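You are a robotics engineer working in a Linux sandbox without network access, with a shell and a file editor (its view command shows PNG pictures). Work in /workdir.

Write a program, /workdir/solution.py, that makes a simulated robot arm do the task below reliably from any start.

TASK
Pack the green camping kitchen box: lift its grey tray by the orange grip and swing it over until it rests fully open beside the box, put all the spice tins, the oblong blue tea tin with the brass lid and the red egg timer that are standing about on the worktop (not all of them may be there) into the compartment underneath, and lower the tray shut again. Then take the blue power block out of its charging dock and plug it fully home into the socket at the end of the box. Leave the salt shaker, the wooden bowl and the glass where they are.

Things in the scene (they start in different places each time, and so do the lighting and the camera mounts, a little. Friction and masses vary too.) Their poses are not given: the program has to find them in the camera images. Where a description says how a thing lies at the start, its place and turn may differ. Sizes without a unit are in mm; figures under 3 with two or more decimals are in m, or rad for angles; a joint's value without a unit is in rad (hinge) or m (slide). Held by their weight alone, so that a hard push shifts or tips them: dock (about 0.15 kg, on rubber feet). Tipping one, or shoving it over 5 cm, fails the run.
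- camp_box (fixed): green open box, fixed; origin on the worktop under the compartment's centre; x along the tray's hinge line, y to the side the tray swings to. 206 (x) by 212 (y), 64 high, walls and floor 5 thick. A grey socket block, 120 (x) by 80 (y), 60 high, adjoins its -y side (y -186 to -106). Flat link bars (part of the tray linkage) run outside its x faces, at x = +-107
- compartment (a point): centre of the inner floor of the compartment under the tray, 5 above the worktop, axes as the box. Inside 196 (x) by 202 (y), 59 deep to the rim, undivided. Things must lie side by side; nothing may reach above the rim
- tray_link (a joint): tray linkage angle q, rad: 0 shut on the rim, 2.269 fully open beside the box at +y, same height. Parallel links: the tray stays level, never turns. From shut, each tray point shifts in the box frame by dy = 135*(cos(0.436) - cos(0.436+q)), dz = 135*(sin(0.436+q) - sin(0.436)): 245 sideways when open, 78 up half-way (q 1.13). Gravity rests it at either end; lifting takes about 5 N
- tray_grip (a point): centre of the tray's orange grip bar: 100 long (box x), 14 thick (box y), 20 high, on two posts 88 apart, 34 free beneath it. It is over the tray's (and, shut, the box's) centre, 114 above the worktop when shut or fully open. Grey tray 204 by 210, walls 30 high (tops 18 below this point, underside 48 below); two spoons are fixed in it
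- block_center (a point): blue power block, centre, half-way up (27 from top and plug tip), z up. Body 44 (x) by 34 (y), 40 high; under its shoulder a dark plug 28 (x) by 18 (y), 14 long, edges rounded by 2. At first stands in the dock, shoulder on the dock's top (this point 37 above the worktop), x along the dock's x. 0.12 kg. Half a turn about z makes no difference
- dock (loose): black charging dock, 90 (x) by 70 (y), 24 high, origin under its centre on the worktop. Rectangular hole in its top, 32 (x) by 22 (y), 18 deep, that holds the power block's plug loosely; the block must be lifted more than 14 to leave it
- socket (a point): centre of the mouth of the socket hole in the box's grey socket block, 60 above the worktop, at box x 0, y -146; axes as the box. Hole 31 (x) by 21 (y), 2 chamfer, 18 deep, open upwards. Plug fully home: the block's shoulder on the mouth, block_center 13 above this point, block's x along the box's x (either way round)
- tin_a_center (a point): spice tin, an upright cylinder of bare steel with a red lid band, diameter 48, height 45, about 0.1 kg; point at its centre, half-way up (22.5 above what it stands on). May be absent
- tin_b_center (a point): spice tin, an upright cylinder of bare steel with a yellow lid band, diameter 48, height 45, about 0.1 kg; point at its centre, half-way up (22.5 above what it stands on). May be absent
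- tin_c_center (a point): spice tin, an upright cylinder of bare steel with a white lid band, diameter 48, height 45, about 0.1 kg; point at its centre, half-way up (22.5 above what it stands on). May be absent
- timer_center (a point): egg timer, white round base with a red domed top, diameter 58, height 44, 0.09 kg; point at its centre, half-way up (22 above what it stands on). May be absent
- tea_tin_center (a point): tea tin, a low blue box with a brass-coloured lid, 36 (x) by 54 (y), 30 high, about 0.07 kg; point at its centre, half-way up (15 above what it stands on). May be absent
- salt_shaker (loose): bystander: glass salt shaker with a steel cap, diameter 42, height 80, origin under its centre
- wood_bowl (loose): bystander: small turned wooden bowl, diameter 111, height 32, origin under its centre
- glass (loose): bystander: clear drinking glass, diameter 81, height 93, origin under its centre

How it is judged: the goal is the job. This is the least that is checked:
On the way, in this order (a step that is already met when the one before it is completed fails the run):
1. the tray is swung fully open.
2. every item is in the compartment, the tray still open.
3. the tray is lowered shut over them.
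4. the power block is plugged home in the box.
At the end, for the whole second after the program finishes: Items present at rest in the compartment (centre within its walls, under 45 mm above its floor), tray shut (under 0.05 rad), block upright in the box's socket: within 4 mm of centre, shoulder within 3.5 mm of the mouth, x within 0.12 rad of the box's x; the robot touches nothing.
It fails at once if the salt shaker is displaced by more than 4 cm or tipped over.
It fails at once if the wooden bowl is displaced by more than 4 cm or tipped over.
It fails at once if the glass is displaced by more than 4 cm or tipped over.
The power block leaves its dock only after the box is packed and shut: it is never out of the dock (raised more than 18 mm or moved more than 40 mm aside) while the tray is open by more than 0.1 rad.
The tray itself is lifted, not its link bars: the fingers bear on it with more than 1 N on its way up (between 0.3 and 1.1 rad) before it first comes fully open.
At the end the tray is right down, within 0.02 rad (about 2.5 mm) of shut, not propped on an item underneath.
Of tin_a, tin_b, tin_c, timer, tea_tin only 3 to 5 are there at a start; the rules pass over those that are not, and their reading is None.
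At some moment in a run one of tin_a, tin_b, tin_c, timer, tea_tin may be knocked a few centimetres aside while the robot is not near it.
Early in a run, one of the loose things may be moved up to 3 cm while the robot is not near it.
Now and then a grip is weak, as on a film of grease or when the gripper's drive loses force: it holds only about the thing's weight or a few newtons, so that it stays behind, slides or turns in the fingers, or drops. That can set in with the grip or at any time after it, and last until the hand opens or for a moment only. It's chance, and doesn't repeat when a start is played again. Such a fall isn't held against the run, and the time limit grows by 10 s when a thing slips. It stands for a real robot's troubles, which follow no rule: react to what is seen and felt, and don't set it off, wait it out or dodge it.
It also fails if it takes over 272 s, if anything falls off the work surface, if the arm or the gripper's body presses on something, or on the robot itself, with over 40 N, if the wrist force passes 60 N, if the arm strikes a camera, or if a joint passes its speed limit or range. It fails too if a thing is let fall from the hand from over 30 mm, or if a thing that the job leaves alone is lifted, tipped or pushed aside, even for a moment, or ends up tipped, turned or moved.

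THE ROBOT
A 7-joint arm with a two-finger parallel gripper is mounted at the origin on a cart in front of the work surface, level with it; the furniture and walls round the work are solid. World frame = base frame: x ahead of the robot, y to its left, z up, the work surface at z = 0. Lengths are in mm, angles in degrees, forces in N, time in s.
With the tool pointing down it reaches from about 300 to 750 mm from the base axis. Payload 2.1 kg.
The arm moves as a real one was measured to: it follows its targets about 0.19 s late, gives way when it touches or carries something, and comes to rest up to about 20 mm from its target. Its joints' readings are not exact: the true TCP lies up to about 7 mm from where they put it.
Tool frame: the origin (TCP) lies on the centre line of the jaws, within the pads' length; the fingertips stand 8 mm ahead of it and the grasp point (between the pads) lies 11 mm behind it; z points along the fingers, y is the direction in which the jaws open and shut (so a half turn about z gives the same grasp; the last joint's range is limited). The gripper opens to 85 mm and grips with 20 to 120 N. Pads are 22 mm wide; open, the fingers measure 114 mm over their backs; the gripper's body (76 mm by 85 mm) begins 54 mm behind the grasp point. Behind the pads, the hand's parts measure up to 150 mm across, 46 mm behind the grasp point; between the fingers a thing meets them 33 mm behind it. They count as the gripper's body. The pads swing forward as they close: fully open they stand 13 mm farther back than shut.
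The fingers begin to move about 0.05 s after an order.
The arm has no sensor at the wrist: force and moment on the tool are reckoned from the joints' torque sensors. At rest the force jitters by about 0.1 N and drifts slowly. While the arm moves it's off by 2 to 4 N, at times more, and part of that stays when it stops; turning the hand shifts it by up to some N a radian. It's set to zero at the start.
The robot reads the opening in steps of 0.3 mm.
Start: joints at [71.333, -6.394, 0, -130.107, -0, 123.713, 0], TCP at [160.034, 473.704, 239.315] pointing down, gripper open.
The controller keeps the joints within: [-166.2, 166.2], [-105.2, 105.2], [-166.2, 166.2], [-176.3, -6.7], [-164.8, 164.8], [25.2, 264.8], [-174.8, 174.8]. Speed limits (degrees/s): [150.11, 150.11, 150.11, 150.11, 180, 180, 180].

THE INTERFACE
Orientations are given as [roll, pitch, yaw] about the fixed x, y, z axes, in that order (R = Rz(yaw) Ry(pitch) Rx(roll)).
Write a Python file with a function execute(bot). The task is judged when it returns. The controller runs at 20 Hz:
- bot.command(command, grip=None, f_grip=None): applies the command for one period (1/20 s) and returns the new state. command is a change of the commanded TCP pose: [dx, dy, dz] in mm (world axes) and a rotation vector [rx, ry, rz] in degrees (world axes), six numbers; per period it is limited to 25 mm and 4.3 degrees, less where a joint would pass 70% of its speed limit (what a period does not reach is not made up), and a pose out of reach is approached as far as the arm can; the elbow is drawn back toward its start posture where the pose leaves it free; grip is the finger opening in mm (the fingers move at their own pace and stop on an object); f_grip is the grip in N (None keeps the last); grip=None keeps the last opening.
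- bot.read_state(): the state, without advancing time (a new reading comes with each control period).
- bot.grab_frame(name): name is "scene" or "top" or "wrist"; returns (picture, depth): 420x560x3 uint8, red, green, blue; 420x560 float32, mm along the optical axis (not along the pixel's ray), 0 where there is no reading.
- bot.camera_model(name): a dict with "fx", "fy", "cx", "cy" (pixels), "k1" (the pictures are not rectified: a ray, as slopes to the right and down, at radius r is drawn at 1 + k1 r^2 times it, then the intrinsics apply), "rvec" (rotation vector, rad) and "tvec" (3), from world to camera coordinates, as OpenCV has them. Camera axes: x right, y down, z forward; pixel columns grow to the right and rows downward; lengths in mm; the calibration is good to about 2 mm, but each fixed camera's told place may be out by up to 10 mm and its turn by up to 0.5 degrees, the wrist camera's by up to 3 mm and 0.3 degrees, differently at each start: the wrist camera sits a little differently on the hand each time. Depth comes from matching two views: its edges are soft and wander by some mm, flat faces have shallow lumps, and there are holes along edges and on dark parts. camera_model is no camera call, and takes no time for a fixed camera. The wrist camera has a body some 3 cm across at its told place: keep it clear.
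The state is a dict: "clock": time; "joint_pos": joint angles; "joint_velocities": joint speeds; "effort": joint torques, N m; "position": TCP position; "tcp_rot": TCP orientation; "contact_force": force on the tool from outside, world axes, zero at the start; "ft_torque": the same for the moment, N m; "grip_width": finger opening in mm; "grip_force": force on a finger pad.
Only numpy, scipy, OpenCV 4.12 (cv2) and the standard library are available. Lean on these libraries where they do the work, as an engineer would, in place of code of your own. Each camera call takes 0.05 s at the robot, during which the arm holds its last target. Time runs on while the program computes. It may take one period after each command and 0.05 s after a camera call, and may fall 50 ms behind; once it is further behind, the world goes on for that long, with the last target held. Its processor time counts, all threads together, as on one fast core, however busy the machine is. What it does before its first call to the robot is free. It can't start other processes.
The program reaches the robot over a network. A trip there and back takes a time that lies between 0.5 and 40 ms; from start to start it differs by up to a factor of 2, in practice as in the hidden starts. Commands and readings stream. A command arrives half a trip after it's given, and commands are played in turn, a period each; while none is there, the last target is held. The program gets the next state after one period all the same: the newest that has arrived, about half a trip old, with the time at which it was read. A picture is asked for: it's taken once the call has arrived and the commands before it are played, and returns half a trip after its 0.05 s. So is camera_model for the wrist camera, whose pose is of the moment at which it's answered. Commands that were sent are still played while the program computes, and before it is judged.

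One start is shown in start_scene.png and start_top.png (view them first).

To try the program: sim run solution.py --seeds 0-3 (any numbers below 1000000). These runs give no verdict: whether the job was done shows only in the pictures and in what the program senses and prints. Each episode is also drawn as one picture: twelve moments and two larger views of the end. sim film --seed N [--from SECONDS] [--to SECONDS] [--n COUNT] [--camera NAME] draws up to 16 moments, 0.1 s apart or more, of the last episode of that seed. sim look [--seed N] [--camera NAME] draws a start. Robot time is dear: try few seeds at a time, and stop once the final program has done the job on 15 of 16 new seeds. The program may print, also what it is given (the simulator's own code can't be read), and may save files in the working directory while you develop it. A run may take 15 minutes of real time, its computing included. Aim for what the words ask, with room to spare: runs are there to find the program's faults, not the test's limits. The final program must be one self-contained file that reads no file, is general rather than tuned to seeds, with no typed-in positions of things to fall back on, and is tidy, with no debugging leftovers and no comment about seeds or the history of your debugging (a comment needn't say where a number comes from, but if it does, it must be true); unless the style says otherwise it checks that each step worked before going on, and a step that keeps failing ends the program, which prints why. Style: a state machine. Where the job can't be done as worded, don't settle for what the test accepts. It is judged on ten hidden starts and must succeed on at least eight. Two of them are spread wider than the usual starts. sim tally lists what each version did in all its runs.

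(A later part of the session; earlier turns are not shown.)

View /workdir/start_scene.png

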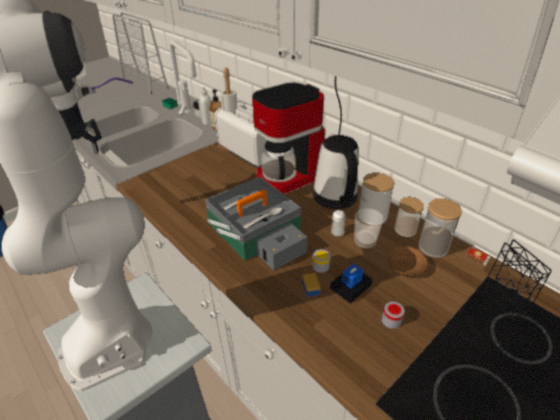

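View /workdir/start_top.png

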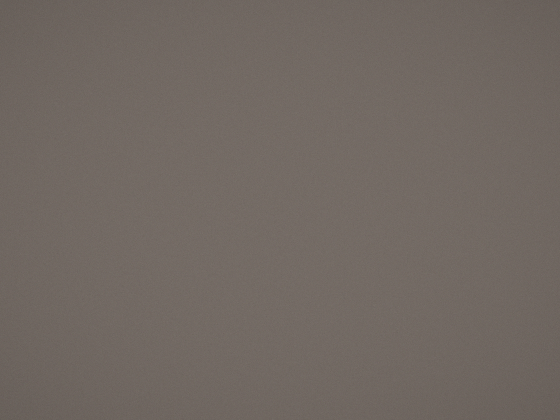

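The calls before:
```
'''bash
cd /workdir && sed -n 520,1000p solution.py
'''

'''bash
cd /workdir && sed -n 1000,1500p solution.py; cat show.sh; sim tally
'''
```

```text
    beside_socket = (local[:, 1] < -BOX_HALF[1]) & (np.abs(local[:, 0]) < SOCKET_BLOCK_HALF[0] + 8)
    rim = rim[(np.abs(box_distance(local, INNER_HALF + 2)) < 10) & ~beside_socket]
    if len(rim) < 300:
        return box
    fit, share = fit_outline(rim[:, :2], INNER_HALF + 2, box)
    return Frame(fit.xy, box.yaw) if share > 0.5 else box


@dataclass
class Item:
    frame: Frame        # x along its longer side
    size: np.ndarray
    top: float
    shape: str          # "tin", "timer", or "oblong" for the tea tin and whatever lies on its side
    perched: bool       # rests on the box or on another item

    def distance(self, xy):
        """Signed distance from its footprint."""
        local = self.frame.local(xy)
        if self.shape == "oblong":
            return box_distance(local, self.size / 2)
        return np.linalg.norm(local, axis=-1) - self.size[0] / 2

    def tip_height(self):
        """Where the fingertips go to grasp it."""
        if self.perched:
            return self.top - 24
        return self.top - 26 if self.shape == "tin" else max(8.0, self.top - 36)


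def split_blobs(mask):
    """Cell indices of each compact lump in the mask; lumps that touch are parted."""
    mask = cv2.morphologyEx(mask.astype(np.uint8), cv2.MORPH_OPEN, disk(10))
    thickness = cv2.distanceTransform(mask, cv2.DIST_L2, 5) * CELL
    blobs, labels = cv2.connectedComponents(mask)
    rows, columns = np.nonzero(labels)
    for label in range(1, blobs):
        cells = np.c_[rows, columns][labels[rows, columns] == label]
        left, ranges = thickness[tuple(cells.T)], []
        while left.max() >= 12 or not ranges:
            peak = np.argmax(left)
            away = np.linalg.norm(cells - cells[peak], axis=1) * CELL
            ranges.append(away - left[peak])
            left = np.where(away < 38, 0, left)
        owner = np.argmin(ranges, axis=0)
        yield from (tuple(cells[owner == i].T) for i in range(len(ranges)))


def classify(frame, size, top, xy, heights, perched):
    """The item with this footprint and these heights."""
    if top < 38 or size[1] < 0.78 * size[0]:
        return Item(frame, size, top, "oblong", perched)
    summit = xy[heights > top - 3]
    if len(summit) > 0.65 * len(xy):
        return Item(frame, np.full(2, 48.0), top, "tin", perched)
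    ridge, (length, breadth) = bounding_rectangle(summit)
    if length > 34 and length > 1.4 * breadth:      # a tin on its side
        return Item(Frame(frame.xy, ridge.yaw + np.pi / 2), np.array([48.0, 45.0]), top, "oblong", perched)
    return Item(frame, np.full(2, 58.0), top, "timer", perched)


def find_items(heights, box, fixtures):
    """Everything of an item's size that isn't lying in the compartment."""
    heights = cv2.medianBlur(heights, 3)
    local = box.local(CELLS)
    from_box = np.minimum(box_distance(local, BOX_HALF + [8, 0]),
                          box_distance(local - SOCKET[:2], SOCKET_BLOCK_HALF))
    under_tray = (local[..., 1] > BOX_HALF[1] + 15) & (local[..., 1] < TRAY_TRAVEL + 115) \
        & (np.abs(local[..., 0]) < 120)
    standing = (heights > 27) & (heights < 61) & (from_box > 3) & ~under_tray & ~fixtures
    perched = (heights > RIM + 3) & (heights < 125) & (from_box < 10) & ~under_tray
    items = []
    for mask in (standing, perched):
        for cells in split_blobs(mask):
            frame, size = bounding_rectangle(CELLS[cells])
            size += CELL
            top = float(np.percentile(heights[cells], 90))
            if size[0] > 70 or size[0] < 32 or size[1] < 24 \
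                    or not REACH[0] < np.linalg.norm(frame.xy) < REACH[1]:
                continue
            away = box_distance(frame.local(CELLS), size / 2)
            around = heights[(away > 4) & (away < 14) & (heights > UNSEEN)
                             & ((from_box > 3) | (mask is perched))]
            if len(around) == 0 or np.mean(around < top - 12) < 0.45 or np.mean(around > top + 18) > 0.35:
                continue
            items.append(classify(frame, size, top, CELLS[cells], heights[cells], mask is perched))
    return items


def slide_in_hand(view, item, grasp):
    """How far along the pads the held item's centre is from theirs, going by its edge next to the camera."""
    tool = view.in_tool[view.smooth]
    tool = tool[box_distance(tool, np.array([58, grasp.width / 2 - 6, 36])) < 0]
    if len(tool) < 300:
        return 0.0
    length = item.size[0] if abs(np.cos(item.frame.yaw - grasp.yaw)) > 0.7 else item.size[1]
    return float(np.clip(np.percentile(tool[:, 0], 1) + length / 2, -25, 25))


@dataclass
class Block:
    """Pose of the power block's body."""
    centre: np.ndarray
    rotation: Rotation

    def axis(self, i):
        return self.rotation.as_matrix()[:, i]

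    def tilt(self):
        return np.arccos(np.clip(self.axis(2)[2], -1, 1))

    def level_axes(self):
        """Indices of the two axes that lie flattest."""
        return np.argsort(np.abs(self.rotation.as_matrix()[2]))[:2]

    def as_item(self):
        long, short = sorted(self.level_axes(), key=lambda i: -BODY_HALF[i])
        along = self.axis(long)
        top = self.centre[2] + BODY_HALF[3 - long - short]
        return Item(Frame(self.centre[:2], bearing(along)),
                    2 * BODY_HALF[[long, short]], top, "oblong", True)


def find_block(view):
    """The block's pose, from the face that it turns upwards and from where its plug shows."""
    blue = largest_blob(view.blue() & view.valid & (view.z > 0))
    points = view.points[blue & view.smooth].astype(float)
    if len(points) < 300:
        return None
    face = points[points[:, 2] > np.percentile(points[:, 2], 90) - 6]
    for _ in range(5):
        middle = face.mean(axis=0)
        normal = np.linalg.eigh(np.cov(face.T))[1][:, 0]
        normal *= np.sign(normal[2])
        face = points[np.abs((points - middle) @ normal) < 1.5]
    level = Rotation.align_vectors([normal], [UP])[0]
    flat = level.inv().apply(view.points[blue] - middle)
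    frame, size = bounding_rectangle(flat[np.abs(flat[:, 2]) < 4, :2])
    rotation, middle = level * turn(frame.yaw), middle + level.apply(at(frame.xy, 0))

    near = view.points[view.valid & view.smooth & ~blue] - middle
    near = near[np.linalg.norm(near, axis=1) < 45]

    def plug_at(quarter, centre, half):
        local = near @ (rotation * turn(quarter * np.pi / 2)).as_matrix()
        return np.sum(box_distance(local - centre, np.array(half)) < 0)
    sides = [plug_at(quarter, [-29, 0, -8], [4, 8, 4]) for quarter in range(4)]
    if plug_at(0, [0, 0, PLUG], [12, 7, 5]) > 60:
        rotation = rotation * Rotation.from_euler("x", np.pi)
    elif max(sides) > 50:
        quarter = int(np.argmax(sides))
        rotation = rotation * turn(quarter * np.pi / 2) * Rotation.from_euler("y", np.pi / 2)
        if size[1 - quarter % 2] > BODY_HALF[0] + BODY_HALF[1]:
            rotation = rotation * turn(np.pi / 2)
    depth = np.abs(rotation.inv().apply(normal)) @ BODY_HALF
    return Block(middle - normal * depth, rotation)


def block_in_hand(view, guess):
    """The held block's pose in the tool frame: between the pads it can only slide and pitch."""
    blue = view.blue() & (np.linalg.norm(view.in_tool - guess.centre, axis=-1) < 60)
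    points = view.in_tool[blue & view.smooth].astype(float)
    if len(points) < 300:
        return None
    sideways = np.mean(np.percentile(points[:, 1], [1, 99]))
    points = points[::1 + len(points) // 800]

    def pose(v):
        return Block(np.array([v[0], sideways, v[1]]), Rotation.from_rotvec([0, v[2], 0]) * guess.rotation)

    def misfit(v):
        block = pose(v)
        return box_distance(block.rotation.inv().apply(points - block.centre), BODY_HALF)
    fits = [least_squares(misfit, [guess.centre[0], guess.centre[2], pitch], loss="soft_l1",
                          x_scale=[1, 1, 0.03], max_nfev=20) for pitch in (0.0, -0.4, 0.4)]
    return pose(min(fits, key=lambda fit: fit.cost).x)


# ---------------------------------------------------------------- planning

def hand_clearance(obstacles, p, r, opening):
    """Least distance between the obstacle points and the hand on its way in to (p, r)."""
    if len(obstacles) == 0:
        return np.inf
    x, y, z = ((obstacles - p) @ r.as_matrix()).T[..., None]
    gaps = np.stack([np.abs(x - HAND[:, 0]) - HAND[:, 1],
                     np.abs(y - HAND[:, 2]) - HAND[:, 3] - HAND[:, 4] * opening,
                     z - TIP + HAND[:, 5]])
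    return float(np.min(np.linalg.norm(np.maximum(gaps, 0), axis=0) + np.minimum(gaps.max(axis=0), 0)))


def descent_clearance(obstacles, p, yaw, lean, opening):
    """The same for a hand that comes straight down, leaning or not."""
    hand = down(yaw, lean)
    return min(hand_clearance(obstacles[obstacles[:, 2] > p[2] + lift - 40], p + UP * lift, hand, opening)
               for lift in ((0, 25, 50, 75) if lean else (0,)))


def can_lean(xy, yaw, lean):
    """False if the lean brings the wrist nearer to the base than the elbow can fold."""
    return lean == 0 or np.linalg.norm((at(xy, 0) - down(yaw, lean).apply([0, 0, LINKS[-1][1]]))[:2]) > 355


@dataclass
class Grasp:
    z: float
    yaw: float
    lean: float
    width: float
    opening: float
    clearance: float


def plan_grasp(obstacles, item, handy_yaw, leans):
    """The grasp that leaves the hand most room, near the handy turn if there's a choice."""
    if item.shape == "oblong":
        turns = [(item.frame.yaw, item.size[1], 0.0), (item.frame.yaw + np.pi / 2, item.size[0], 8.0)]
    else:
        turns = [(handy_yaw + a, item.size[0], 0.0) for a in np.radians(np.arange(-90, 90, 15))]
    middle = (bearing(item.frame.xy) + handy_yaw) / 2
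    best, best_score = None, -np.inf
    for (yaw, width, penalty), lean in product(turns, leans):
        yaw = middle + wrap(yaw - middle, np.pi)
        lean = lean if can_lean(item.frame.xy, yaw, lean) else 0.0
        z = item.tip_height() + TIP + (3.0 if abs(lean) > LEAN else 0.0)
        for spare, tightness in ((24.0, 0.0), (13.0, 6.0)):
            opening = min(OPEN, width + spare)
            room = descent_clearance(obstacles, at(item.frame.xy, z), yaw, lean, opening)
            score = min(room, 16) + min(room - 4, 0) - penalty - tightness - 2 * abs(yaw - handy_yaw)
            if score > best_score:
                best, best_score = Grasp(z, yaw, lean, width, opening, room), score
    return best


def plan_place(box, others, item, grasp, z, slide=None):
    """Where the hand takes the held item in the compartment, and with how much room.

    Given the distance that the item has slid along the pads, the roomiest place is chosen.
    """
    corners = INNER_HALF * np.array([[1, 1], [-1, 1], [-1, -1], [1, -1], [1, 1]])
    walls = np.concatenate([np.linspace(a, b, 40) for a, b in zip(corners, corners[1:])])
    obstacles = np.r_[np.c_[box.world(walls), np.full(len(walls), RIM)], others]

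    def room(place):
        held = replace(item, frame=Frame(place.world([slide or 0.0, 0.0]), place.yaw + item.frame.yaw - grasp.yaw))
        beside = held.distance(obstacles).min()
        if beside < 0:
            return beside - 20
        return min(beside, descent_clearance(obstacles, at(place.xy, z), place.yaw,
                                             grasp.lean, grasp.width + RELEASE_SPARE))
    # The timer, being widest, has the middle; the others have a corner each.
    nudges = np.array([[x, y] for x in (0, -3, 3) for y in (0, -3, 3)])
    slots = np.zeros((1, 2)) if item.shape == "timer" and grasp.width > 52 else CORNER_SLOTS
    for slot in slots if slide is None else []:
        place = max((box.shifted(slot + nudge) for nudge in nudges), key=lambda p: min(room(p), 4))
        if room(place) > 1.5:
            return place, room(place)
    steps = np.arange(-63.0, 64.0, 9.0)
    places = [Frame(box.world([x, y]), box.yaw + yaw) for x in steps for y in steps
              for yaw in np.radians([0, -45, 45, -90])]
    ample = 6 if slide is None else 16
    place = max(places, key=lambda p: min(room(p), ample) + 0.03 * np.linalg.norm(p.xy - box.xy)
                - 0.3 * abs(p.yaw - box.yaw))
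    return place, room(place)


# ---------------------------------------------------------------- the job

class Job:
    """Each state is a method that does one step, checks it, and returns the next state."""

    def __init__(self, bot):
        self.arm = Arm(bot)
        self.scene, self.wrist = Camera(bot, "scene"), Camera(bot, "wrist", self.arm.reading())
        self.heights = np.full(MAP_SHAPE, UNSEEN, np.float32)   # as last seen from the wrist
        self.overhead = np.zeros((0, 3))    # points on the wall cupboards
        self.appliances = np.zeros((0, 3))  # points on the tall things at the back
        self.behind_box = None              # those of them that the wrist comes near
        self.lean = 0.0                     # with which the hand works at the box
        self.fixtures = None                # map cells under or right beside tall things
        self.box = None
        self.shut_height = None             # of the tray's floor
        self.items = []                     # still to be packed
        self.contents = None                # points seen in the compartment; None if out of date
        self.packed = 0                     # items counted there
        self.expected = FEWEST_ITEMS        # items there should be in all
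        self.item = self.grasp = None       # what the hand holds, and how
        self.block = None                   # as last seen standing or lying
        self.block_xy = None                # where to look for it
        self.held_block = None              # its pose in the tool frame
        self.resume = self.find_box         # the state that starts the current step afresh
        self.setbacks = Counter()

    def run(self):
        state = self.find_box
        while state:
            self.log(state.__name__)
            try:
                state = state()
            except Slipped:
                state = self.recover(state, "the grip slipped", allowed=8)
            except Blocked:
                state = self.recover(state, "the hand was blocked", allowed=3)

    def log(self, text):
        print(f"{self.arm.state['clock']:6.1f} s  {text}")

    def setback(self, what, allowed=3):
        """Report a setback, and give up once it has come more often than allowed."""
        self.log(what)
        self.setbacks[what] += 1
        if self.setbacks[what] > allowed:
            raise GiveUp(f"{what} ({self.setbacks[what]} times)")

    def recover(self, state, what, allowed):
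        """Stop and back off upwards. Returns the state to go on with."""
        arm = self.arm
        arm.guarded = False
        arm.stay()
        p = arm.target[0]
        keep_hold = arm.holding and state in (self.place, self.plug)
        if self.held_block and not keep_hold:
            self.block_xy, self.held_block = p[:2], None
        if arm.holding:
            arm.holding = False
            arm.wait(0.4)
            if not keep_hold:
                self.lower(at(p, 12))
                arm.release(arm.width + RELEASE_SPARE)
        arm.rise(min(max(p[2] + 30, CARRY_Z), self.headroom(p)))
        arm.guarded, arm.holding = True, keep_hold
        self.setback(what, allowed)
        return state if keep_hold else self.resume

    # ------------------------------------------------------------ moving

    def headroom(self, xy):
        """Highest TCP at which the upright wrist stays under the cupboards."""
        over = self.overhead[(self.overhead[:, 0] < xy[0] + WRIST_RADIUS)
                             & (np.abs(self.overhead[:, 1] - xy[1]) < WRIST_RADIUS)]
        return over[:, 2].min() - WRIST_HEIGHT if len(over) else np.inf

    def travel(self, p, r, speed=250.0):
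        """Go to (p, r) above the things on the worktop, and low wherever the cupboards overhang."""
        arm = self.arm
        arm.rise(min(CARRY_Z, p[2]))
        line = np.linspace(arm.target[0], p, 12)
        limits = np.array([self.headroom(point) for point in line])
        if np.any(line[:, 2] > limits + 2):
            low = np.flatnonzero(np.isfinite(limits))
            z = limits.min()
            if low[0] > 0:
                arm.move(at(line[low[0] - 1], z), r, speed)
            if low[-1] < len(line) - 1:
                arm.move(at(line[low[-1] + 1], z), None, speed)
        arm.move(p, r, speed)

    def carry(self, p, r):
        """Travel with a load, first drawing back if the straight way passes near something tall."""
        arm = self.arm
        arm.rise(max(p[2], CARRY_Z))
        start = arm.target[0]
        tall = CELLS[(self.heights > RIM + 8) & (box_distance(self.box.local(CELLS), BOX_HALF) > 20)][::3]
        for back in np.arange(0, 121, 20):
            via = start - [back, 0, 0]
            if back and np.linalg.norm(via[:2]) < 420:
                break
            line = np.linspace(via, p, 30)[:20, None, :2]
            if len(tall) == 0 or np.linalg.norm(tall - line, axis=-1).min() > 50:
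                if back:
                    arm.move(via)
                break
        self.travel(at(p, start[2]), r, speed=220.0)

    def lower(self, p, speed=38.0, touch=7.0):
        """Move down to p, or until something bears the hand up. Returns by how much it fell short."""
        arm = self.arm
        unloaded = arm.force[2]

        def touching():
            return arm.force[2] - unloaded > touch
        touched = arm.move(p, speed=speed, until=touching)
        for _ in range(7):
            if touched:
                break
            arm.wait(PERIOD, arm.FREE)
            touched = touching()
        if not touched:
            return 0.0
        arm.stay()
        return arm.pose[0][2] - p[2]

    def take(self, item, grasp, narrowest, widest):
        """From above the item, go down and close on it. Comes back up if that fails."""
        arm = self.arm
        hand, over = down(grasp.yaw, grasp.lean), arm.target[0][2]
        arm.opening = grasp.opening
        if (hand * arm.target[1].inv()).magnitude() > 0.25:
            arm.move(at(item.frame.xy, over), hand)
        arm.move(at(item.frame.xy, item.top + 18), hand)
        arm.settle(2.5)
        short = self.lower(at(item.frame.xy, grasp.z), touch=9.0)
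        if short == 0:
            arm.settle(2.0, seconds=1.0)
        if short < 6 and arm.grasp(60.0, narrowest, widest):
            return True
        arm.release(grasp.opening)
        arm.rise(over)
        return False

    def swing_tray(self, tray, raised, start, end):
        """Take the tray by its grip and lead it along its arc from linkage angle start to end."""
        arm = self.arm
        ahead, side = (at(axis, 0) for axis in tray.axes().T)
        grip = at(tray.xy, GRIP_TOP - 13 + raised)

        def on_arc(q):
            across, up = tray_shift(q) - tray_shift(start)
            return grip + side * across + UP * up
        # Lean the wrist back as far as it takes to pass in front of the cupboards.
        arc = [on_arc(q) for q in np.linspace(start, end, 9)]
        lean = self.lean
        while lean < 0.45 and any(self.headroom(p - ahead * 300 * np.sin(lean)) < np.inf for p in arc):
            lean += 0.05
        hand = down(tray.yaw, lean)
        arm.opening = 50.0
        if self.headroom(grip) < np.inf:
            arm.move(arm.target[0] - UP * 40, hand)
        arm.move(grip + UP * 35, hand)
        arm.settle(3.0)
        self.lower(grip, touch=9.0)
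        arm.settle(2.0, seconds=1.0)
        if arm.grasp(70.0, 9, 19):
            arm.follow(lambda s: (on_arc(start + s * (end - start)), hand), 4.5, arm.YIELDING)
            arm.move(arm.target[0] - UP * 4, gains=arm.YIELDING)
            arm.wait(0.4)
            arm.stay()
            arm.wait(0.2)
        arm.release(50.0)
        arm.rise(GRIP_TOP + 30)
        if self.headroom(arm.target[0]) < np.inf:
            arm.move(arm.target[0] - ahead * 300 * np.sin(lean))

    # ------------------------------------------------------------ looking

    def look(self):
        """A wrist picture, levelled on the worktop in it; the arm is levelled along with it."""
        arm = self.arm
        arm.still()
        before = arm.reading()
        view = self.wrist.capture()
        arm.wait(PERIOD)
        p, r = blend(before, arm.reading(), 0.5)
        view.in_tool = tool = view.points
        view.points = transform(tool, r, p)
        hand = (tool[..., 2] < (45 if arm.holding else 16)) \
            & (np.abs(tool[..., 0]) < 50) & (np.abs(tool[..., 1]) < 90) & (view.z > p[2] - 45)
        view.valid &= cv2.dilate((hand & view.valid).astype(np.uint8), np.ones((13, 13))) == 0
        plane = fit_worktop(view)
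        if plane is not None:
            arm.tilt = Rotation.align_vectors([UP], [np.r_[-plane[:2], 1.0]])[0]
            arm.floor = plane @ [p[0], p[1], 1.0]
        view.tool = p, r = arm.levelled((p, r))
        view.points = transform(tool, r, p)
        return view

    def look_from(self, xy, z, yaw):
        """Look from over xy, or from as near as the cupboards and the reach allow."""
        xy = np.array(xy, float)
        xy *= np.clip(np.linalg.norm(xy), 380, 690) / np.linalg.norm(xy)
        retreats = (xy + step * np.array(way) for step in count(0.0, 8.0)
                    for way in ([-1, 0], [0, 1], [-0.7, 0.7]))
        xy = next(there for there in retreats if self.headroom(there) >= z)
        if not self.arm.holding:
            self.arm.opening = OPEN
        self.travel(at(xy, z), down(yaw))
        return self.look()

    def remember(self, view):
        """Add the view to the map. A tall thing stays on it until its top is seen to be gone."""
        heights = height_map(view)
```

```text
        heights = height_map(view)
        fresh = heights > UNSEEN
        sunk = fresh & (self.heights > RIM + 6) & (heights < self.heights - 10) \
            & (box_distance(self.box.local(CELLS), BOX_HALF) > 20)
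        if sunk.any():
            p, r = view.tool
            fresh[sunk] = self.wrist.sees_through(view, r.inv().apply(map_points(self.heights, sunk) - p))
        self.heights = np.where(fresh, heights, self.heights)
        return heights

    def obstacles(self, item, radius=170.0, margin=6.0):
        """Points on everything round the item."""
        coarse = cv2.dilate(self.heights, np.ones((2, 2)))[::2, ::2]
        points = np.r_[np.c_[CELLS[::2, ::2][coarse > 10] - CELL / 2, coarse[coarse > 10]], self.appliances]
        away = item.distance(points)
        return points[(away > margin) & (away < radius)]

    def sweep(self, wide=False):
        """Map the worktop from the box's socket end onwards, and note where the blue block is."""
        first = self.box.world(SOCKET)[1] - 30
        stations = [(450.0, y) for y in np.linspace(first, -370.0, 3)]
        if wide:
            stations = [(400.0, first + 200), (420.0, -470.0), (600.0, -380.0), (600.0, -200.0), (600.0, first)]
        most_blue = 0
        for xy in stations:
            view = self.look_from(xy, SURVEY_Z, 0.0)
            self.remember(view)
            blue = view.points[largest_blob(view.blue() & view.between(5, 130))]
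            if len(blue) > most_blue:
                most_blue, self.block_xy = len(blue), np.median(blue[:, :2], axis=0)

    def see_tray(self, likely_travel):
        """The tray's frame, how far it stands above its resting height, and whether it's on the open side."""
        for travel in (likely_travel, TRAY_TRAVEL - likely_travel):
            view = self.look_from(self.box.world([15, travel]), TRAY_LOOK_Z, self.box.yaw)
            found = find_tray(view, self.box.world([0, travel]), self.box.yaw)
            if found:
                self.remember(view)
                return found[0], found[1] - self.shut_height, travel > 0
        raise GiveUp("the tray is not to be seen at either end of its swing")

    def see_compartment(self):
        """Note what lies in the compartment, and count it. Returns the view."""
        view = self.look_from(self.box.world([30, -10]), LOOK_Z + 30, self.box.yaw)
        self.box = find_rim(view, self.box)
        heights = self.remember(view)
        inside = box_distance(self.box.local(CELLS), INNER_HALF) < -6
        mask = cv2.morphologyEx((inside & (heights > BOX_FLOOR + 10)).astype(np.uint8), cv2.MORPH_OPEN, disk(4))
        self.contents = map_points(heights, mask > 0)[::3]
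        heights = cv2.medianBlur(heights, 3)
        self.packed = sum(heights[cells].max() < RIM + 4
                          for cells in split_blobs(inside & (heights > BOX_FLOOR + 20)))
        return view

    def refind(self, view, item, within):
        """The item in this view that is nearest to where `item` was."""
        def offset(other):
            return np.linalg.norm(other.frame.xy - item.frame.xy)
        found = find_items(self.remember(view), self.box, self.fixtures)
        return min((other for other in found if offset(other) < within), key=offset, default=None)

    # ------------------------------------------------------------ states: opening

    def find_box(self):
        view = self.scene.capture()
        x = view.points[..., 0]
        overhead = view.points[view.between(420, 800) & (x > 400) & (x < 720)]
        self.overhead = np.unique(np.round(overhead / 5), axis=0) * 5
        view.valid &= view.z < 420
        heights = height_map(view)
        tall = ((heights > 140) & (CELLS[..., 0] > 400)).astype(np.uint8)
        tall = cv2.morphologyEx(cv2.morphologyEx(tall, cv2.MORPH_CLOSE, disk(4)), cv2.MORPH_OPEN, disk(4))
        points = view.points[view.between(140, 420) & (x > 560) & (x < 820)]
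        self.appliances = np.unique(np.round(points / 8), axis=0) * 8 - [SCENE_ERROR, 0, 0]
        self.fixtures = cv2.dilate(tall, disk(30)) > 0

        near = np.linalg.norm(view.points[..., :2], axis=-1) < REACH[1]
        grip = view.points[largest_blob(view.orange() & view.valid & near & (np.abs(view.z - 105) < 35))]
        if len(grip) < 15:
            self.setback("the scene camera shows no orange grip")
            return self.find_box
        xy = np.median(grip[:, :2], axis=0)
        view = self.look_from(xy, TRAY_LOOK_Z, 0.0)
        found = find_tray(view, xy)
        if not found:
            self.setback("the wrist camera shows no tray")
            return self.find_box
        tray, self.shut_height = found
        self.box = max((Frame(tray.xy, wrap(tray.yaw + a)) for a in (0, np.pi)),
                       key=lambda box: len(socket_top(view, box)))
        self.remember(view)
        self.behind_box = self.appliances[np.linalg.norm(self.appliances[:, :2] - self.box.xy, axis=1) < 230]
        room = min(hand_clearance(self.behind_box, at(xy, 20), down(self.box.yaw), OPEN)
                   for xy in self.box.world(CORNER_SLOTS))
        self.lean = LEAN if room < 10 else 0.0
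        return self.open_tray

    def open_tray(self):
        self.resume = self.check_open
        self.swing_tray(self.box, 0.0, 0.0, LINK_OPEN)
        return self.check_open

    def check_open(self):
        tray, raised, is_open = self.see_tray(TRAY_TRAVEL)
        if is_open and raised > 5:
            raise GiveUp("something keeps the tray from resting fully open")
        if is_open:
            return self.survey
        self.setback("the tray is still shut", allowed=4)
        self.swing_tray(tray, raised, 0.0, LINK_OPEN)
        return self.check_open

    # ------------------------------------------------------------ states: packing

    def survey(self):
        self.resume = self.survey
        if self.contents is None:
            self.see_compartment()
        for wide in (False, True):
            self.sweep(wide)
            self.items = find_items(self.heights, self.box, self.fixtures)
            if self.items or self.packed >= self.expected:
                self.log(f"{self.packed} packed, to pack: {[item.shape for item in self.items]}")
                return self.pick if self.items else self.shut_tray
        raise GiveUp(f"only {self.packed} of {self.expected} items are packed, and no other is to be seen")

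    def pick(self):
        def plan(item):
            obstacles = self.obstacles(item)
            grasp = plan_grasp(obstacles, item, self.box.yaw, [self.lean])
            if grasp.clearance < 7:
                slanted = plan_grasp(obstacles, item, self.box.yaw, SLANTS)
                if slanted.clearance > grasp.clearance + 3:
                    return slanted
            return grasp

        if not self.items:
            return self.survey
        self.items.sort(key=lambda item: np.linalg.norm(item.frame.xy - self.box.xy))
        index = next((i for i, item in enumerate(self.items) if plan(item).clearance > 5), 0)
        item = self.items.pop(index)
        over = max(CARRY_Z, item.top + 50)
        item = self.refind(self.look_from(item.frame.xy + [40, 0], LOOK_Z, 0.0), item, 70)
        if item:
            grasp = plan(item)
            self.travel(at(item.frame.xy, over), down(grasp.yaw, grasp.lean))
            item = self.refind(self.look(), item, 15)
        if not item:
            self.setback("an item is not where it was seen", allowed=6)
            return self.pick
        grasp = plan(item)
        self.log(f"{item.shape} at {np.round(item.frame.xy)}, {grasp.clearance:.0f} mm of room")
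        if grasp.clearance < 0:
            self.setback("no room for the fingers round an item", allowed=5)
            return self.pick
        if not self.take(item, grasp, 22, 70):
            self.setback("a grasp missed", allowed=5)
            return self.survey
        self.item, self.grasp = item, replace(grasp, width=self.arm.width)
        self.expected = max(self.expected, self.packed + 1)
        self.contents = self.contents[item.distance(self.contents) > 6]
        self.heights[item.distance(CELLS) < 6] = UNSEEN
        return self.set_aside if grasp.lean in SLANTS else self.place

    def set_aside(self):
        """Stand an item that was taken at a slant in the open, where it can be taken upright."""
        arm, grasp = self.arm, self.grasp
        z = TIP + 8.0 if self.item.perched else grasp.z

        def merit(xy):
            there = replace(self.item, frame=Frame(xy, self.item.frame.yaw))
            obstacles = self.obstacles(there, margin=-np.inf)
            room = descent_clearance(obstacles, at(xy, z), grasp.yaw, grasp.lean, OPEN)
            return can_lean(xy, grasp.yaw, grasp.lean), min(room, there.distance(obstacles).min(initial=99) - 20)
        arm.move(arm.target[0] - arm.target[1].apply([0, 0, 20]), speed=30.0)
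        arm.rise(max(CARRY_Z, self.item.top + 45), speed=60.0)
        spot = max(SPOTS, key=merit)
        self.carry(at(spot, CARRY_Z), arm.target[1])
        arm.move(at(spot, z + 50))
        self.lower(at(spot, z))
        arm.release(grasp.opening)
        self.items.append(replace(self.item, frame=Frame(spot, self.item.frame.yaw)))
        self.setback("an item had to be set aside", allowed=4)
        return self.pick

    def place(self):
        arm, item = self.arm, self.item
        arm.rise(max(CARRY_Z, item.top + 45))
        retrying = self.contents is None
        slide = slide_in_hand(self.see_compartment(), item, self.grasp) if retrying else None
        contents, self.contents, before = self.contents, None, self.packed
        z = BOX_FLOOR + (TIP + 8.0 if item.perched else self.grasp.z)
        place, room = plan_place(self.box, np.r_[contents, self.behind_box], item, self.grasp, z, slide)
        self.log(f"to {np.round(self.box.local(place.xy))} in the compartment, {room:.0f} mm of room")
        self.carry(at(place.xy, CARRY_Z), down(place.yaw, self.grasp.lean))
        arm.move(at(place.xy, z + RIM + 8))
        arm.settle(2.5)
        if self.lower(at(place.xy, z)) > (28 if retrying or item.perched else 18):
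            self.setback("an item met something on its way down")
            return self.place
        arm.release(arm.width + RELEASE_SPARE)
        arm.rise(CARRY_Z)
        self.see_compartment()
        if self.packed <= before:
            self.setback("an item has not arrived in the compartment", allowed=4)
            return self.survey
        return self.pick

    # ------------------------------------------------------------ states: shutting

    def shut_tray(self):
        self.resume = self.check_shut
        tray, _, is_open = self.see_tray(TRAY_TRAVEL)
        if is_open:
            self.swing_tray(tray, 0.0, LINK_OPEN, 0.0)
        return self.check_shut

    def check_shut(self):
        tray, raised, is_open = self.see_tray(0.0)
        if is_open:
            self.setback("the tray is still open", allowed=4)
            self.swing_tray(tray, 0.0, LINK_OPEN, 0.0)
            return self.check_shut
        self.log(f"tray {raised:.1f} mm above shut")
        if raised > 2:
            self.setback("the tray is propped up", allowed=2)
            self.resume, self.contents = self.check_open, None
            self.swing_tray(tray, raised, 0.0, LINK_OPEN)
            return self.check_open
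        self.box = Frame(tray.xy, (tray.yaw + self.box.yaw) / 2)
        return self.locate_block

    # ------------------------------------------------------------ states: the power block

    def locate_block(self):
        self.resume = self.locate_block
        for _ in range(2):
            view = self.look_from(self.block_xy + [60, 0], LOOK_Z, 0.0)
            self.remember(view)
            self.block = find_block(view)
            if not self.block:
                self.setback("the power block is not where it was expected")
                self.sweep()
                return self.locate_block
            moved = np.linalg.norm(self.block.centre[:2] - self.block_xy)
            self.block_xy = self.block.centre[:2]
            if moved < 25:
                break
        self.log(f"block at {np.round(self.block.centre)}, tilted {np.degrees(self.block.tilt()):.0f} degrees")
        if self.is_home(self.block):
            return self.check_plug
        if self.block.tilt() < 0.5:
            return self.take_block
        return self.tip_block if self.can_tip() else self.shift_block

    def lift_block(self):
        """Take the block from above and draw it straight up. True if it was gripped."""
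        arm, item = self.arm, self.block.as_item()
        grasp = plan_grasp(self.obstacles(item), item, self.box.yaw, [0.0])
        self.log(f"{grasp.clearance:.0f} mm of room round the block")
        self.travel(at(item.frame.xy, max(CARRY_Z, item.top + 30)), down(grasp.yaw))
        if not self.take(item, grasp, 28, 60):
            self.setback("the grasp on the block missed")
            return False
        self.note_held_block()
        self.heights[item.distance(CELLS) < PLUG] = UNSEEN
        arm.rise(arm.target[0][2] + 25, speed=40, gains=arm.FREE * [0, 0, 1, 0, 0, 0])
        arm.rise(item.top + 30)
        return True

    def note_held_block(self):
        """The pads have squared the block up and centred it between them."""
        p, r = self.arm.pose
        rotation = r.inv() * self.block.rotation
        axes = rotation.as_matrix().T
        across = axes[np.argmax(np.abs(axes[:, 1]))]
        square = Rotation.align_vectors([[0, np.sign(across[1]), 0]], [across])[0]
        self.held_block = Block(r.inv().apply(self.block.centre - p) * [1, 0, 1], square * rotation)

    def take_block(self):
        return self.plug if self.lift_block() else self.locate_block

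    def rising_axis(self):
        """The direction in a fallen block that is to be turned upwards next."""
        block = self.block
        if block.tilt() < 2.4:
            return block.axis(2)
        sideways = turn(bearing(block.centre)).apply([0, 1, 0])
        return max((block.axis(0), block.axis(1)), key=lambda axis: abs(axis @ sideways))

    def room_to_tip(self, xy, yaw):
        """Clearance of the hand, leaning to either side, for tipping the block over at xy."""
        obstacles = self.obstacles(self.block.as_item(), radius=700.0)
        obstacles = obstacles[np.linalg.norm(obstacles[:, :2] - self.block_xy, axis=1) > 45]
        return min(hand_clearance(obstacles, at(xy, z), down(yaw, lean), 70.0)
                   for z, lean in ((20, -np.pi / 4), (34, np.pi / 4)))

    def can_tip(self):
        """True if the fallen block lies flat on the worktop, across the arm, with room on both sides."""
        centre, axis = self.block.centre, self.rising_axis()
        return (abs(axis[2]) < 0.2 and centre[2] < 40 and 400 < np.linalg.norm(centre[:2]) < 620
                and abs(np.cos(bearing(axis) - bearing(centre))) < 0.4
                and self.room_to_tip(centre, bearing(axis)) > 3)

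    def shift_block(self):
        """Lay the fallen block where it can be tipped over."""
        arm, axis = self.arm, bearing(self.rising_axis())

        def swivel_for(xy):
            return wrap(bearing(xy) + np.pi / 2 - axis, np.pi)

        def merit(xy):
            taken = CELLS[(self.heights > 10) & (np.linalg.norm(CELLS - self.block_xy, axis=-1) > 45)]
            return min(self.room_to_tip(xy, axis + swivel_for(xy)), np.linalg.norm(taken - xy, axis=1).min() - 50)
        spot = max(SPOTS, key=merit)
        swivel = swivel_for(spot)
        self.setback("the fallen block needs shifting")
        if self.lift_block():
            self.carry(at(spot, CARRY_Z), turn(swivel) * arm.target[1])
            arm.move(at(spot, 65))
            self.lower(at(spot, 12), speed=30.0)
            arm.release(arm.width + 20)
            self.block_xy, self.held_block = spot, None
        return self.locate_block

    def tip_block(self):
        """Grip the fallen block at a slant, turn it through a right angle, and set it down again."""
        arm, hand = self.arm, down(bearing(self.rising_axis()), -np.pi / 4)
        self.setback("the fallen block needs tipping")
        p = self.block.centre + UP * 3
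        arm.opening = 70.0
        self.travel(p - hand.apply([0, 0, 130]), hand)
        arm.move(p - hand.apply([0, 0, 45]))
        arm.settle(2.5)
        self.lower(p, speed=40.0, touch=9.0)
        arm.settle(2.0, seconds=1.0)
        if arm.grasp(60.0, 28, 50):
            self.note_held_block()
            arm.rise(p[2] + 45)
            hand = hand * Rotation.from_euler("y", np.pi / 2)
            arm.move(arm.target[0], hand)
            arm.settle(1.5)
            self.lower(at(p, 14), speed=20.0, touch=5.0)
        arm.release(70.0)
        self.held_block = None
        arm.move(arm.target[0] - hand.apply([0, 0, 70]), speed=80.0)
        return self.locate_block

    def hand_for_block(self, socket, height):
        """Hand pose that holds the block over the socket with its shoulder `height` above the mouth."""
        held, handy = self.held_block, down(socket.yaw - 0.5)
        r = min((turn(socket.yaw + a) * held.rotation.inv() for a in (0, np.pi)),
                key=lambda r: (r * handy.inv()).magnitude())
        return at(socket.xy, SOCKET[2] + BODY_HALF[2] + height) - r.apply(held.centre), r

    def plug(self):
        arm = self.arm
        p, r = self.hand_for_block(self.box.shifted(SOCKET[:2]), PLUG + 35)
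        self.carry(p + r.apply([32, 0, 0]) * [1, 1, 0], r)
        view = self.look()
        socket, held = find_socket(view, self.box), block_in_hand(view, self.held_block)
        if not socket or not held:
            self.setback("the socket or the held block is not to be seen")
            return self.plug
        self.held_block = held
        ring = np.pi / 2 * np.array([1, 3, 0, 2]) + np.pi / 4 * self.setbacks["the plug does not find the socket"]
        for offset in np.r_[[[0, 0]], 2.5 * np.c_[np.cos(ring), np.sin(ring)]]:
            aim = socket.shifted(offset)
            home = self.hand_for_block(aim, 0.0)[0]
            arm.move(*self.hand_for_block(aim, PLUG + 18))
            arm.settle(2.0)
            arm.move(home + UP * (PLUG + 4), speed=12.0)
            arm.settle(1.0, seconds=1.5)
            if self.lower(home + UP * 6, speed=12.0) < 4:
                self.press_home(home)
                return self.check_plug
            self.log("the plug has landed beside the hole")
        self.setback("the plug does not find the socket")
        return self.plug

    def press_home(self, home):
        arm = self.arm
        unloaded = arm.force[2]
        arm.move(at(arm.target[0], home[2] - 20), speed=20.0, gains=arm.YIELDING,
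                 until=lambda: arm.force[2] - unloaded > 10)
        arm.wait(0.3)
        arm.stay()
        arm.wait(0.3)
        arm.release(arm.width + RELEASE_SPARE)
        self.block_xy, self.held_block = home[:2], None
        arm.rise(CARRY_Z)

    def is_home(self, block):
        """Upright, over the socket, and with its shoulder down on the mouth: so the plug is in the hole."""
        aside = np.linalg.norm(self.box.local(block.centre) - SOCKET[:2])
        proud = block.centre[2] - BODY_HALF[2] - SOCKET[2]
        return aside < 8 and abs(proud) < 2.0 and block.tilt() < 0.1

    def check_plug(self):
        block = find_block(self.look_from(self.box.world(SOCKET[:2] + [60, 0]), LOOK_Z, self.box.yaw))
        if block and self.is_home(block):
            self.log(f"done: {self.packed} items packed, tray shut, "
                     f"block's shoulder {block.centre[2] - BODY_HALF[2] - SOCKET[2]:+.1f} mm from the mouth")
            return None
        self.setback("the block is not home")
        return self.locate_block


def execute(bot):
    try:
        Job(bot).run()
    except GiveUp as reason:
        print(f"Giving up: {reason}")
grep -vE ' s  (pick|place|find_box|open_tray|check_open|shut_tray|check_shut|take_block|plug|check_plug|locate_block|survey)$' $1
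version 1, p0.py: 2 runs, on seeds 0-1; peak wrist force 0 N, highest fall 0 mm, largest shift of a thing to be left alone 0 mm
version 2, p1.py: 1 runs, on seeds 2; peak wrist force 1 N, highest fall 0 mm, largest shift of a thing to be left alone 0 mm
version 3, p1.py: 1 runs, on seeds 6; peak wrist force 1 N, highest fall 0 mm, largest shift of a thing to be left alone 0 mm
version 4, dev.py: 1 runs, on seeds 6; peak wrist force 16 N, highest fall 0 mm, largest shift of a thing to be left alone 0 mm
version 5, dev.py: 1 runs, on seeds 7; peak wrist force 2 N, highest fall 0 mm, largest shift of a thing to be left alone 0 mm
version 6, dev.py: 1 runs, on seeds 7; peak wrist force 2 N, highest fall 0 mm, largest shift of a thing to be left alone 0 mm
version 7, dev.py: 3 runs, on seeds 10-12; peak wrist force 16 N, highest fall 6 mm, largest shift of a thing to be left alone 1 mm
version 8, dev.py: 3 runs, on seeds 20-22; peak wrist force 16 N, highest fall 0 mm, largest shift of a thing to be left alone 2 mm
version 9, dev.py: 3 runs, on seeds 20-22; peak wrist force 17 N, highest fall 0 mm, largest shift of a thing to be left alone 0 mm
version 10, dev.py: 6 runs, on seeds 30-35; peak wrist force 16 N, highest fall 0 mm, largest shift of a thing to be left alone 0 mm
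version 11, dev.py: 4 runs, on seeds 31,36-38; peak wrist force 18 N, highest fall 0 mm, largest shift of a thing to be left alone 0 mm
version 12, dev.py: 3 runs, on seeds 40-42; peak wrist force 15 N, highest fall 79 mm, largest shift of a thing to be left alone 2 mm
The program as it stands hasn't run.
```

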